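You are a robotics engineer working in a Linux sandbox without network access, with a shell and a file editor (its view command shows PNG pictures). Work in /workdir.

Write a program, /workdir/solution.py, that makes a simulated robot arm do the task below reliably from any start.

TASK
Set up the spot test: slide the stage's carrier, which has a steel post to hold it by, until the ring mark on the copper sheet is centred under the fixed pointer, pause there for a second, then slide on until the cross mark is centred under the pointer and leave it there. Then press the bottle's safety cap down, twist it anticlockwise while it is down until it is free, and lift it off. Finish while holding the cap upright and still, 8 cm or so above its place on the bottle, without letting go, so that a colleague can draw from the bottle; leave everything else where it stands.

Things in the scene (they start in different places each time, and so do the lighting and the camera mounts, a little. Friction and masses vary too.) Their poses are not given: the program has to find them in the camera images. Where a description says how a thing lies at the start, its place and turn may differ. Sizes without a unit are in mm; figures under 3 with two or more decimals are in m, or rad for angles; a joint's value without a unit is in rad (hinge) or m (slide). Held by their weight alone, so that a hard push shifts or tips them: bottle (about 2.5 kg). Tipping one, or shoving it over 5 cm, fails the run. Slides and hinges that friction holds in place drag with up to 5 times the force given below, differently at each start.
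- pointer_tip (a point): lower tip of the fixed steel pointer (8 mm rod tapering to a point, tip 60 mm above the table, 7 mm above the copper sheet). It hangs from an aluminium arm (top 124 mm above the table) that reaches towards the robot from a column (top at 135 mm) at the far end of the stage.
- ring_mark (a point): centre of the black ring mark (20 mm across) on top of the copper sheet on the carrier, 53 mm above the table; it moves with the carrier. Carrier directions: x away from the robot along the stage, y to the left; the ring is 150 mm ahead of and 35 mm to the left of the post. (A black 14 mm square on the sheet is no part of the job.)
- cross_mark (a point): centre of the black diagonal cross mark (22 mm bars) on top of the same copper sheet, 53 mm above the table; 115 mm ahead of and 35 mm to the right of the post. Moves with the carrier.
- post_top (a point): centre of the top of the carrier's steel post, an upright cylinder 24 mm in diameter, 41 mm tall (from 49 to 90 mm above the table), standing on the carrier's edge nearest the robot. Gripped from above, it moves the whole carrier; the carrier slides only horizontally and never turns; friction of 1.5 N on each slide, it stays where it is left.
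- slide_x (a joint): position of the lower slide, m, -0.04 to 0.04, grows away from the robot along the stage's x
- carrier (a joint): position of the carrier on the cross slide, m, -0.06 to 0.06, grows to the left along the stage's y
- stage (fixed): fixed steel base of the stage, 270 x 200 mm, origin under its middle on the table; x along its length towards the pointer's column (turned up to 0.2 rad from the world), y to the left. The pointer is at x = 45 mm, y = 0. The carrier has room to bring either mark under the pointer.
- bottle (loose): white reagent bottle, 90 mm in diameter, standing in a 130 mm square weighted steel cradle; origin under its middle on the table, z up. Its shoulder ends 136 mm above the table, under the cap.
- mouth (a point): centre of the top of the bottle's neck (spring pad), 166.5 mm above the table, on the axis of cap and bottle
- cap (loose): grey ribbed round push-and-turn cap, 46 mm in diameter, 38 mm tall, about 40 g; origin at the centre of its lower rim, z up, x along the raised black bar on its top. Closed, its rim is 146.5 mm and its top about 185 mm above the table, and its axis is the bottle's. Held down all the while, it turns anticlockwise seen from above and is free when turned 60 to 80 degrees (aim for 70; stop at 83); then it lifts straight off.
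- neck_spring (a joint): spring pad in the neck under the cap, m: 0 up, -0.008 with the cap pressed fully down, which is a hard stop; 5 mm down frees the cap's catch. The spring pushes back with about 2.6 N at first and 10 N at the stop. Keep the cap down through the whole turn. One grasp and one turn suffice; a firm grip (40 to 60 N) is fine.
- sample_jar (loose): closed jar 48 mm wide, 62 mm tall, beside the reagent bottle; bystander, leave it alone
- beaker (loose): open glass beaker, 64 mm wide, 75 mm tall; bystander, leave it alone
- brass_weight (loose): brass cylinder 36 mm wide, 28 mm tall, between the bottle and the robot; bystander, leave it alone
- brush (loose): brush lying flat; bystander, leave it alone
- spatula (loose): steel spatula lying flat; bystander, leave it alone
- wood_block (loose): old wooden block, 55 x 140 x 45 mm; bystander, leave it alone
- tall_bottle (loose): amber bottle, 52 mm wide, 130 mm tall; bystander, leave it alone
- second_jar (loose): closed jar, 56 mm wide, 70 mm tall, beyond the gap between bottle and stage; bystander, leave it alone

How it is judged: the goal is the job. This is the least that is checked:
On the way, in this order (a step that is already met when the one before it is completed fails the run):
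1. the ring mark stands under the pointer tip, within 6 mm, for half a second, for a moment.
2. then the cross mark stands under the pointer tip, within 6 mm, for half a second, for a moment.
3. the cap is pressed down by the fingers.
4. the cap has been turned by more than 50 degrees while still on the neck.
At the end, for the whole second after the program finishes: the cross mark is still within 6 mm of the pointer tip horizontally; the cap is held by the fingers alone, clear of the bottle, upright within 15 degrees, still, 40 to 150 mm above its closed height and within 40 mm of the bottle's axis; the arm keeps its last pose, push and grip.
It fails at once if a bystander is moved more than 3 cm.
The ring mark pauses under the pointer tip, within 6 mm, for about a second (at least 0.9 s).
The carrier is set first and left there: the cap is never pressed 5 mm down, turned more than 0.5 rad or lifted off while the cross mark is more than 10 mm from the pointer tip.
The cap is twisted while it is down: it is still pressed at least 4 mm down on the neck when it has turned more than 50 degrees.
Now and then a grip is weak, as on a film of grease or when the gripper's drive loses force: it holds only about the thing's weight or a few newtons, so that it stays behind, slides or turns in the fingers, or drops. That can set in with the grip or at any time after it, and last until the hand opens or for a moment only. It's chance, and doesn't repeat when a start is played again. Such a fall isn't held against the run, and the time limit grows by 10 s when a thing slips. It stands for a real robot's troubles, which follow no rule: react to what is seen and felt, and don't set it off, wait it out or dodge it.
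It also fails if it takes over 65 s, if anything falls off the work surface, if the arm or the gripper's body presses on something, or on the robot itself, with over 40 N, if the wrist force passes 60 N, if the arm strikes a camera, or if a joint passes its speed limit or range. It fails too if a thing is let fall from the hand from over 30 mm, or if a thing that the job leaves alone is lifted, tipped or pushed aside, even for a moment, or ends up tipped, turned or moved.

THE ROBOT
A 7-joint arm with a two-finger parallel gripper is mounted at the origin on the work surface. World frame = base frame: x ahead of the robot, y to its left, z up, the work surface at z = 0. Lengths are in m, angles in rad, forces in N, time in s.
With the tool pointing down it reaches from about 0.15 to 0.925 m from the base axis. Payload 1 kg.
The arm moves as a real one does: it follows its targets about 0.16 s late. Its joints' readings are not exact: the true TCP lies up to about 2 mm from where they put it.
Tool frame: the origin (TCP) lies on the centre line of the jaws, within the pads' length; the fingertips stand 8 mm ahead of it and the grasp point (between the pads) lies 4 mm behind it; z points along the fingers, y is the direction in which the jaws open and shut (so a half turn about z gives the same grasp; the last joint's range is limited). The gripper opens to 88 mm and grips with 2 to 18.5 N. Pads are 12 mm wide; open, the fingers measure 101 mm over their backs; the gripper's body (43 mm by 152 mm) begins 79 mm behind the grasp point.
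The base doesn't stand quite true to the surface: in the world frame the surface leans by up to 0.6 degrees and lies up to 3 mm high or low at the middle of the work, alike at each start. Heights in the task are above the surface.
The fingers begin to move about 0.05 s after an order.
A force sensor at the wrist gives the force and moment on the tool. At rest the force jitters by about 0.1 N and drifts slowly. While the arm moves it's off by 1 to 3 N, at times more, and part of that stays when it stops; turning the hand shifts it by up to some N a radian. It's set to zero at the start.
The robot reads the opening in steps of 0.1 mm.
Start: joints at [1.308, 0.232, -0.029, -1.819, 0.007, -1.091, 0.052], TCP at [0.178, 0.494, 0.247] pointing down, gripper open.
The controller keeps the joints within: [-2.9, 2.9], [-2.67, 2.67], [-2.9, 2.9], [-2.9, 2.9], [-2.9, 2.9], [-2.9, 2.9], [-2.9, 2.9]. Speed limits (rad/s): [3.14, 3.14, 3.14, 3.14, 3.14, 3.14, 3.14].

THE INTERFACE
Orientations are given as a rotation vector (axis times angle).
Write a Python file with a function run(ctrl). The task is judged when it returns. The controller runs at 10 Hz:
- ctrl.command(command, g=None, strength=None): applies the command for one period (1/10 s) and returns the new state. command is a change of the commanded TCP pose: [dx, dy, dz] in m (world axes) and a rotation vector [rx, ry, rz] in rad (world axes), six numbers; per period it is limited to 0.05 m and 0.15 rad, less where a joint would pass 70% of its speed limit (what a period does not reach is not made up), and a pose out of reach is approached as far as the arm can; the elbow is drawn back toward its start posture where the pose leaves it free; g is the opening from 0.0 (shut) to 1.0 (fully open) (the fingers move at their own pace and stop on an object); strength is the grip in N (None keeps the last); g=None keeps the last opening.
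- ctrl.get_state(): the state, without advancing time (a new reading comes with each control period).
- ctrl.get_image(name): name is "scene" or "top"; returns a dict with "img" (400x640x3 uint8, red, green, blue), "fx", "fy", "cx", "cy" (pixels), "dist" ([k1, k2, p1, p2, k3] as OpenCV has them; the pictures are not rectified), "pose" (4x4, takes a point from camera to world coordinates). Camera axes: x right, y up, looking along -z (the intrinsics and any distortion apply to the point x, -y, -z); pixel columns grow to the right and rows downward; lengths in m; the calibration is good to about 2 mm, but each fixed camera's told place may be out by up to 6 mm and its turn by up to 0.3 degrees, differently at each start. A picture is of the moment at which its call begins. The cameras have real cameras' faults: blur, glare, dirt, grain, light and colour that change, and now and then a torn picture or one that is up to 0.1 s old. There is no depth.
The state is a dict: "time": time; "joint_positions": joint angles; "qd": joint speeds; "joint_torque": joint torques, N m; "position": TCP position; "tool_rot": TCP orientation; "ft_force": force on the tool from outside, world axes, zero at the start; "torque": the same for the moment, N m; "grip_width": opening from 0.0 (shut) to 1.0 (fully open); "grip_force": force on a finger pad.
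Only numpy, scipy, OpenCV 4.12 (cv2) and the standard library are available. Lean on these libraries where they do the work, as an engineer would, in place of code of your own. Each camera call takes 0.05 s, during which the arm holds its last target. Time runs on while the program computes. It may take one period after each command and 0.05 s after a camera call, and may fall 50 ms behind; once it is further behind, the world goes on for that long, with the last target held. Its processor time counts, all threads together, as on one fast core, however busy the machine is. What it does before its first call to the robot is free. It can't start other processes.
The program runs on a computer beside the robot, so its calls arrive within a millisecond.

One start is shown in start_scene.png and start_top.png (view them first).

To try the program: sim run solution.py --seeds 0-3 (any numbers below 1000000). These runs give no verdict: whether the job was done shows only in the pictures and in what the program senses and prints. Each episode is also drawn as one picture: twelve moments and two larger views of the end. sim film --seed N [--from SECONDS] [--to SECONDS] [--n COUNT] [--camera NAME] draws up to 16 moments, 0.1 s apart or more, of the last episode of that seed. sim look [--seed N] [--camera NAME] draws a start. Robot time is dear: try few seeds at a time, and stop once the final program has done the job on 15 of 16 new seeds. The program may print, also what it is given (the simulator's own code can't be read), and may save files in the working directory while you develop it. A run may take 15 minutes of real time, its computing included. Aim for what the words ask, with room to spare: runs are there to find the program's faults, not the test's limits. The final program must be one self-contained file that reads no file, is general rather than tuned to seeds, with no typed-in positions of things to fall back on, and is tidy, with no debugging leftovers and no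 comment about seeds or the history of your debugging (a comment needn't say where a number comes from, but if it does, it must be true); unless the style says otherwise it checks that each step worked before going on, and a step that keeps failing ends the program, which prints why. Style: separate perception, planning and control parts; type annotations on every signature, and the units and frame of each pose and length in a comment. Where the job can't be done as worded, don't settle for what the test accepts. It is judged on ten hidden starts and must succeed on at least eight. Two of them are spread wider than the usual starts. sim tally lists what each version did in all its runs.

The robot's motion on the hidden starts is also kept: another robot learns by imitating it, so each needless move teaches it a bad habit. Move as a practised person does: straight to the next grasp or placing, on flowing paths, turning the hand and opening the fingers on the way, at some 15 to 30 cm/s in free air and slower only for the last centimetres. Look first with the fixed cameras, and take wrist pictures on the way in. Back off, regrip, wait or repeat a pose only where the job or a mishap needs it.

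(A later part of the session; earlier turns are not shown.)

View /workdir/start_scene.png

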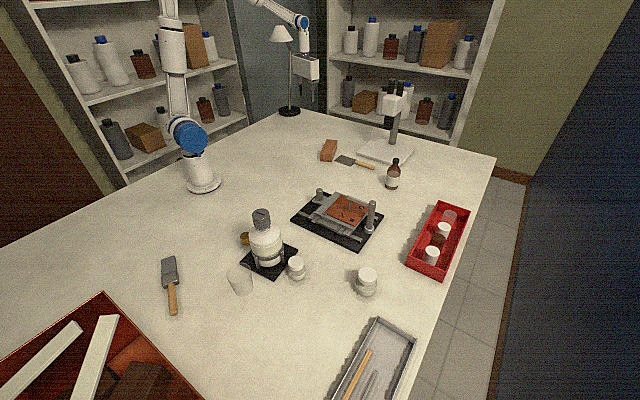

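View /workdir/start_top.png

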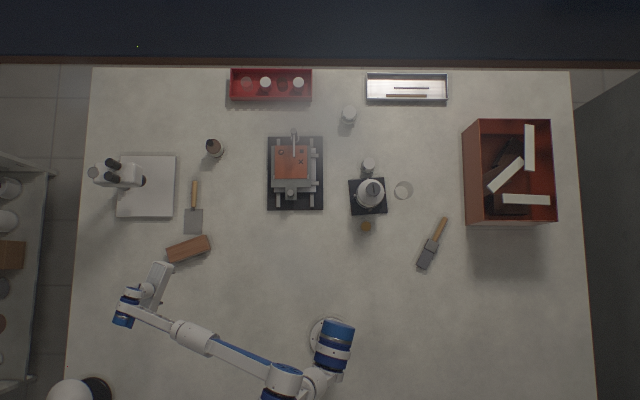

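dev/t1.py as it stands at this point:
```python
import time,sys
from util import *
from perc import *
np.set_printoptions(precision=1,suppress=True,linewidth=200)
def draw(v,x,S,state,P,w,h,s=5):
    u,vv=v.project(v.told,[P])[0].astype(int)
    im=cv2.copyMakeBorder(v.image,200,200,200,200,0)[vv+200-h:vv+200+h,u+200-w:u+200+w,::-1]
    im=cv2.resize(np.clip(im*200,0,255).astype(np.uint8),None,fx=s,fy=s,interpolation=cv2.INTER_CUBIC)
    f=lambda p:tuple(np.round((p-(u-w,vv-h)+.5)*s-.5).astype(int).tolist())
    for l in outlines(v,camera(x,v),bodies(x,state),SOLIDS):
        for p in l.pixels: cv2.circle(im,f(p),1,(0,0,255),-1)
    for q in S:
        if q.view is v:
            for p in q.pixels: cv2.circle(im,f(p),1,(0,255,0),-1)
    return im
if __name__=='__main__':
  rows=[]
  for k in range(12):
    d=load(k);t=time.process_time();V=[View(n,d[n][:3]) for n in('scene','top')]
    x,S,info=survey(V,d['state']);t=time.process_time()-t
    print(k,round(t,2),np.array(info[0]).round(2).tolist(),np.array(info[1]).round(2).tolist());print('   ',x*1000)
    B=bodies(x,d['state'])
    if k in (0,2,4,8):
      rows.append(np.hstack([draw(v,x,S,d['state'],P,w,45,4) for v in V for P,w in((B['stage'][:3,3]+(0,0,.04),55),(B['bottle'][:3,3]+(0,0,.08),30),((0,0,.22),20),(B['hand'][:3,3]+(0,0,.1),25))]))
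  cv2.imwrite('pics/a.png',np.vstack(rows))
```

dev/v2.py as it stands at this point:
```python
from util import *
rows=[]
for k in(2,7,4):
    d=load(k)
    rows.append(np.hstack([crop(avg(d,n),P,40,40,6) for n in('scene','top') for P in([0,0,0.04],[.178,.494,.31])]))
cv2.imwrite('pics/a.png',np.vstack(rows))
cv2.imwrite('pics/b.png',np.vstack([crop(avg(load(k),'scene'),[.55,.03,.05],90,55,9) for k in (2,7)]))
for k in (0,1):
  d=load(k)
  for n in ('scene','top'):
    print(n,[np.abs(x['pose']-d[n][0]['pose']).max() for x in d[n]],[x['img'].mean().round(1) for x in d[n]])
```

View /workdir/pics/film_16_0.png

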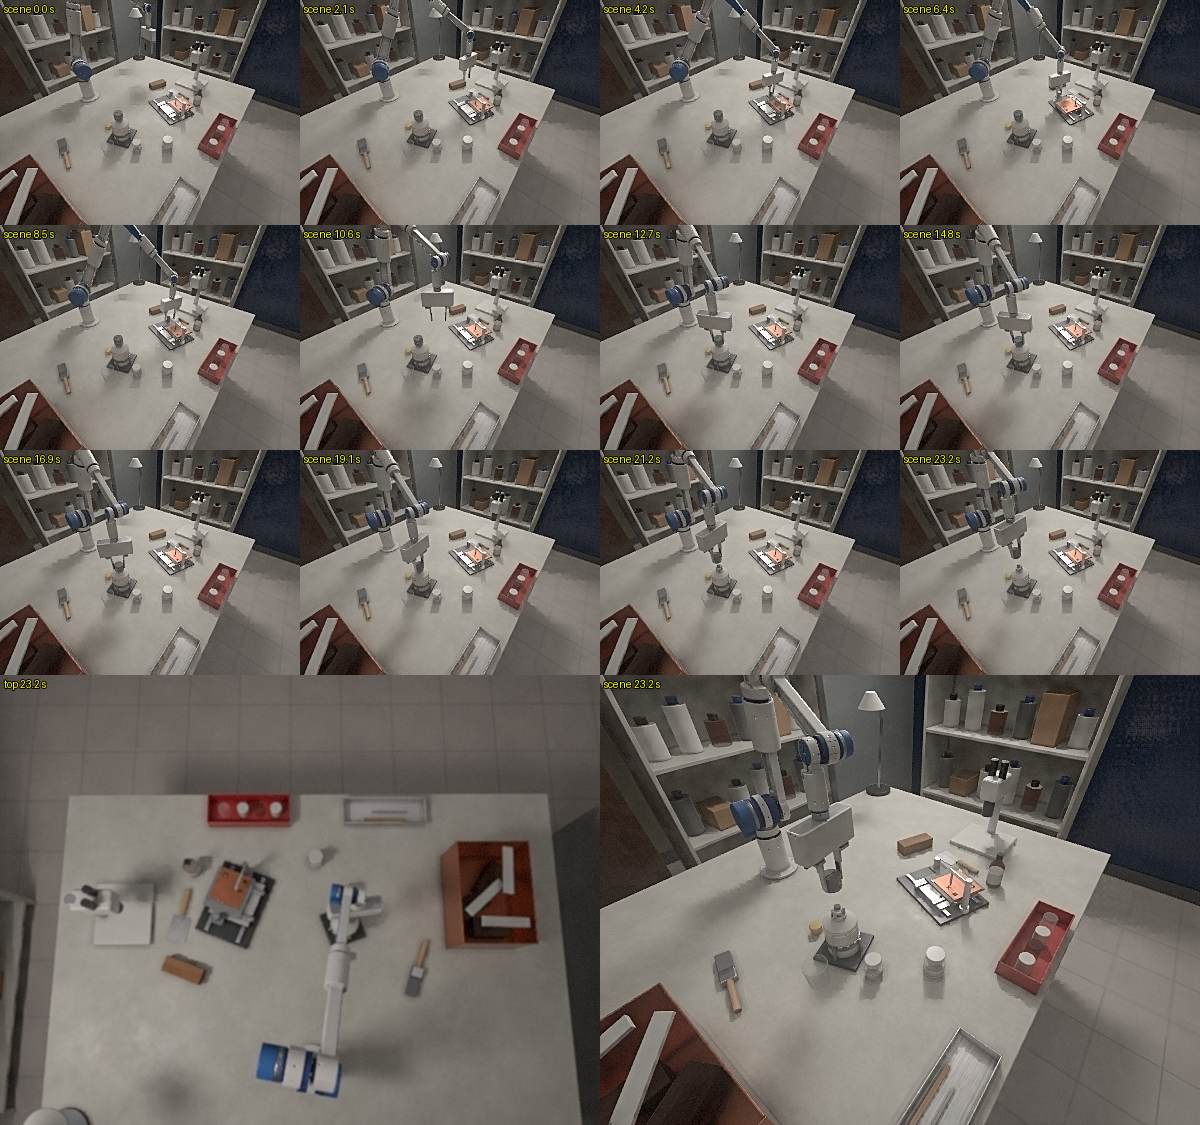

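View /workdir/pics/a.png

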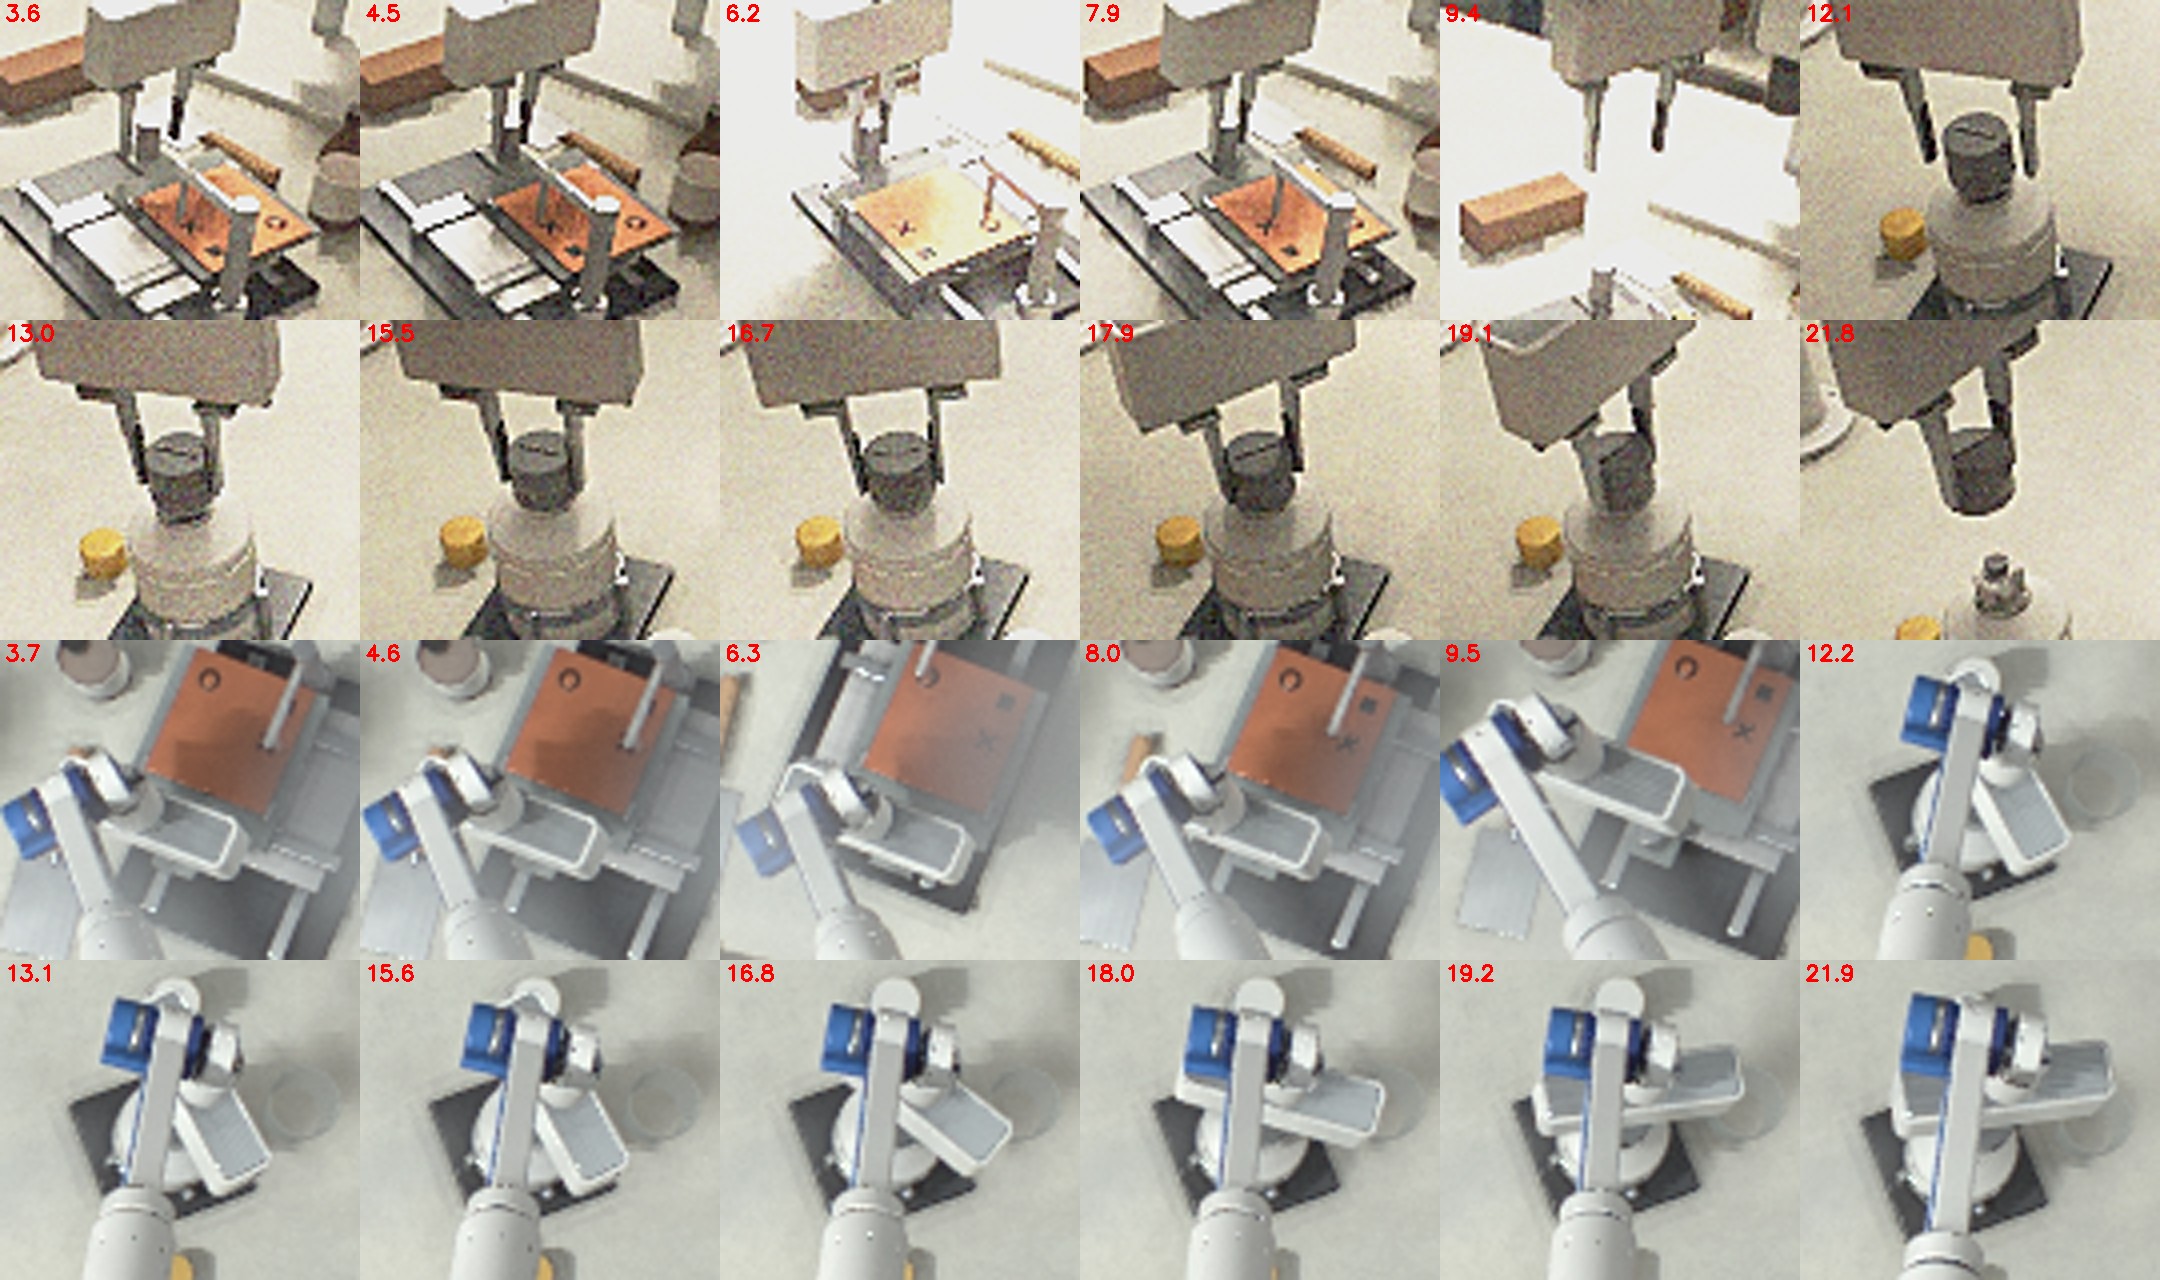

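```bash
cd /workdir; cat > dev/t2.py <<'E'
from t1 import *
log,imgs=pickle.load(open('data/e0.pkl','rb'))
st=imgs[0][1];V=[View('scene',[i[2] for i in imgs[:3]]),View('top',[i[2] for i in imgs[3:6]])]
x,S,_=survey(V,st);B=bodies(x,st)
def sub(x,S,s,sl):
    def res(p):
        y=x.copy();y[sl]=p;r=np.concatenate(misses(y,S,s));return r
    return least_squares(res,x[sl],loss='cauchy',f_scale=.3,x_scale=1e-3).x
for n,s,im in imgs[6:]:
    v=View(n,[im]);y=x.copy();y[23:]=0
    if s['position'][2]<.1:
        t=carry(np.linalg.inv(B['stage']),s['position'])[:2];y[18:20]=t
        S=sight(v,[l for l in outlines(v,camera(y,v),bodies(y,s),SOLIDS) if l.solid.look=='copper'],'carrier',4)
        print(n,s['time'],'tcp',t*1e3,'post',sub(y,S,s,slice(18,20))*1e3)
    elif n=='scene':
        S=sight(v,outlines(v,camera(y,v),bodies(y,s),SOLIDS)[:],'bottle',2);S=[q for q in S if len(q.line[0].solid.corners)==8]
        print(n,s['time'],'bottle',(sub(y,S,s,slice(20,23))-x[20:23])*1e3)
def patch(v,x,c):
    a,b=np.meshgrid(np.arange(-30,31)*.001,np.arange(30,-31,-1)*.001)
    P=carry(c,np.c_[a.ravel(),b.ravel(),0*a.ravel()])
    p=cv2.remap(v.image,v.project(camera(x,v),P).reshape(61,61,2).astype(np.float32),None,cv2.INTER_CUBIC)
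    return cv2.resize(np.clip(p*120/np.median(p[20:40,20:40]),0,255).astype(np.uint8),None,fx=2.5,fy=2.5)[...,::-1]
rows=[[],[]]
for k in range(12):
    d=load(k);V=[View(n,d[n][:3]) for n in('scene','top')];y=survey(V,d['state'])[0]
    for i in(0,1): rows[i].append(patch(V[i],y,bodies(y,d['state'])['bottle']@frame((0,0,.184),(0,0,0))))
cv2.imwrite('pics/a.png',np.vstack([np.hstack(r) for r in rows]))
E
OMP_NUM_THREADS=1 python3 dev/t2.py
```

View /workdir/pics/a.png

```text
scene 3.6333 tcp [-68.2  48.8] post [-66.8  48.4]
top 3.6833 tcp [-68.3  48.7] post [-68.3  48.8]
scene 4.5333 tcp [-68.2  48.6] post [-67.6  48.4]
top 4.5833 tcp [-68.2  48.6] post [-68.3  48.9]
scene 6.2333 tcp [-104.   -30.2] post [-98.8 -31.3]
top 6.2833 tcp [-104.   -30.2] post [-104.3  -29.5]
scene 7.9333 tcp [-72.8  30.2] post [-72.2  29.7]
top 7.9833 tcp [-72.7  30.2] post [-72.8  30.5]
scene 9.4333 bottle [-0.1  0.4 -0.5]
scene 12.1333 bottle [-0.2  0.5 -1.7]
scene 13.0333 bottle [-0.1  0.4  0.7]
scene 15.5333 bottle [ 0.7  0.3 -4.9]
scene 16.7333 bottle [ 0.6  0.4 -5.4]
scene 17.9333 bottle [ 1.  -0.3 -4.6]
scene 19.1333 bottle [ 0.7  0.5 -3.6]
scene 21.8333 bottle [ 0.6  0.6 -4.1]
```

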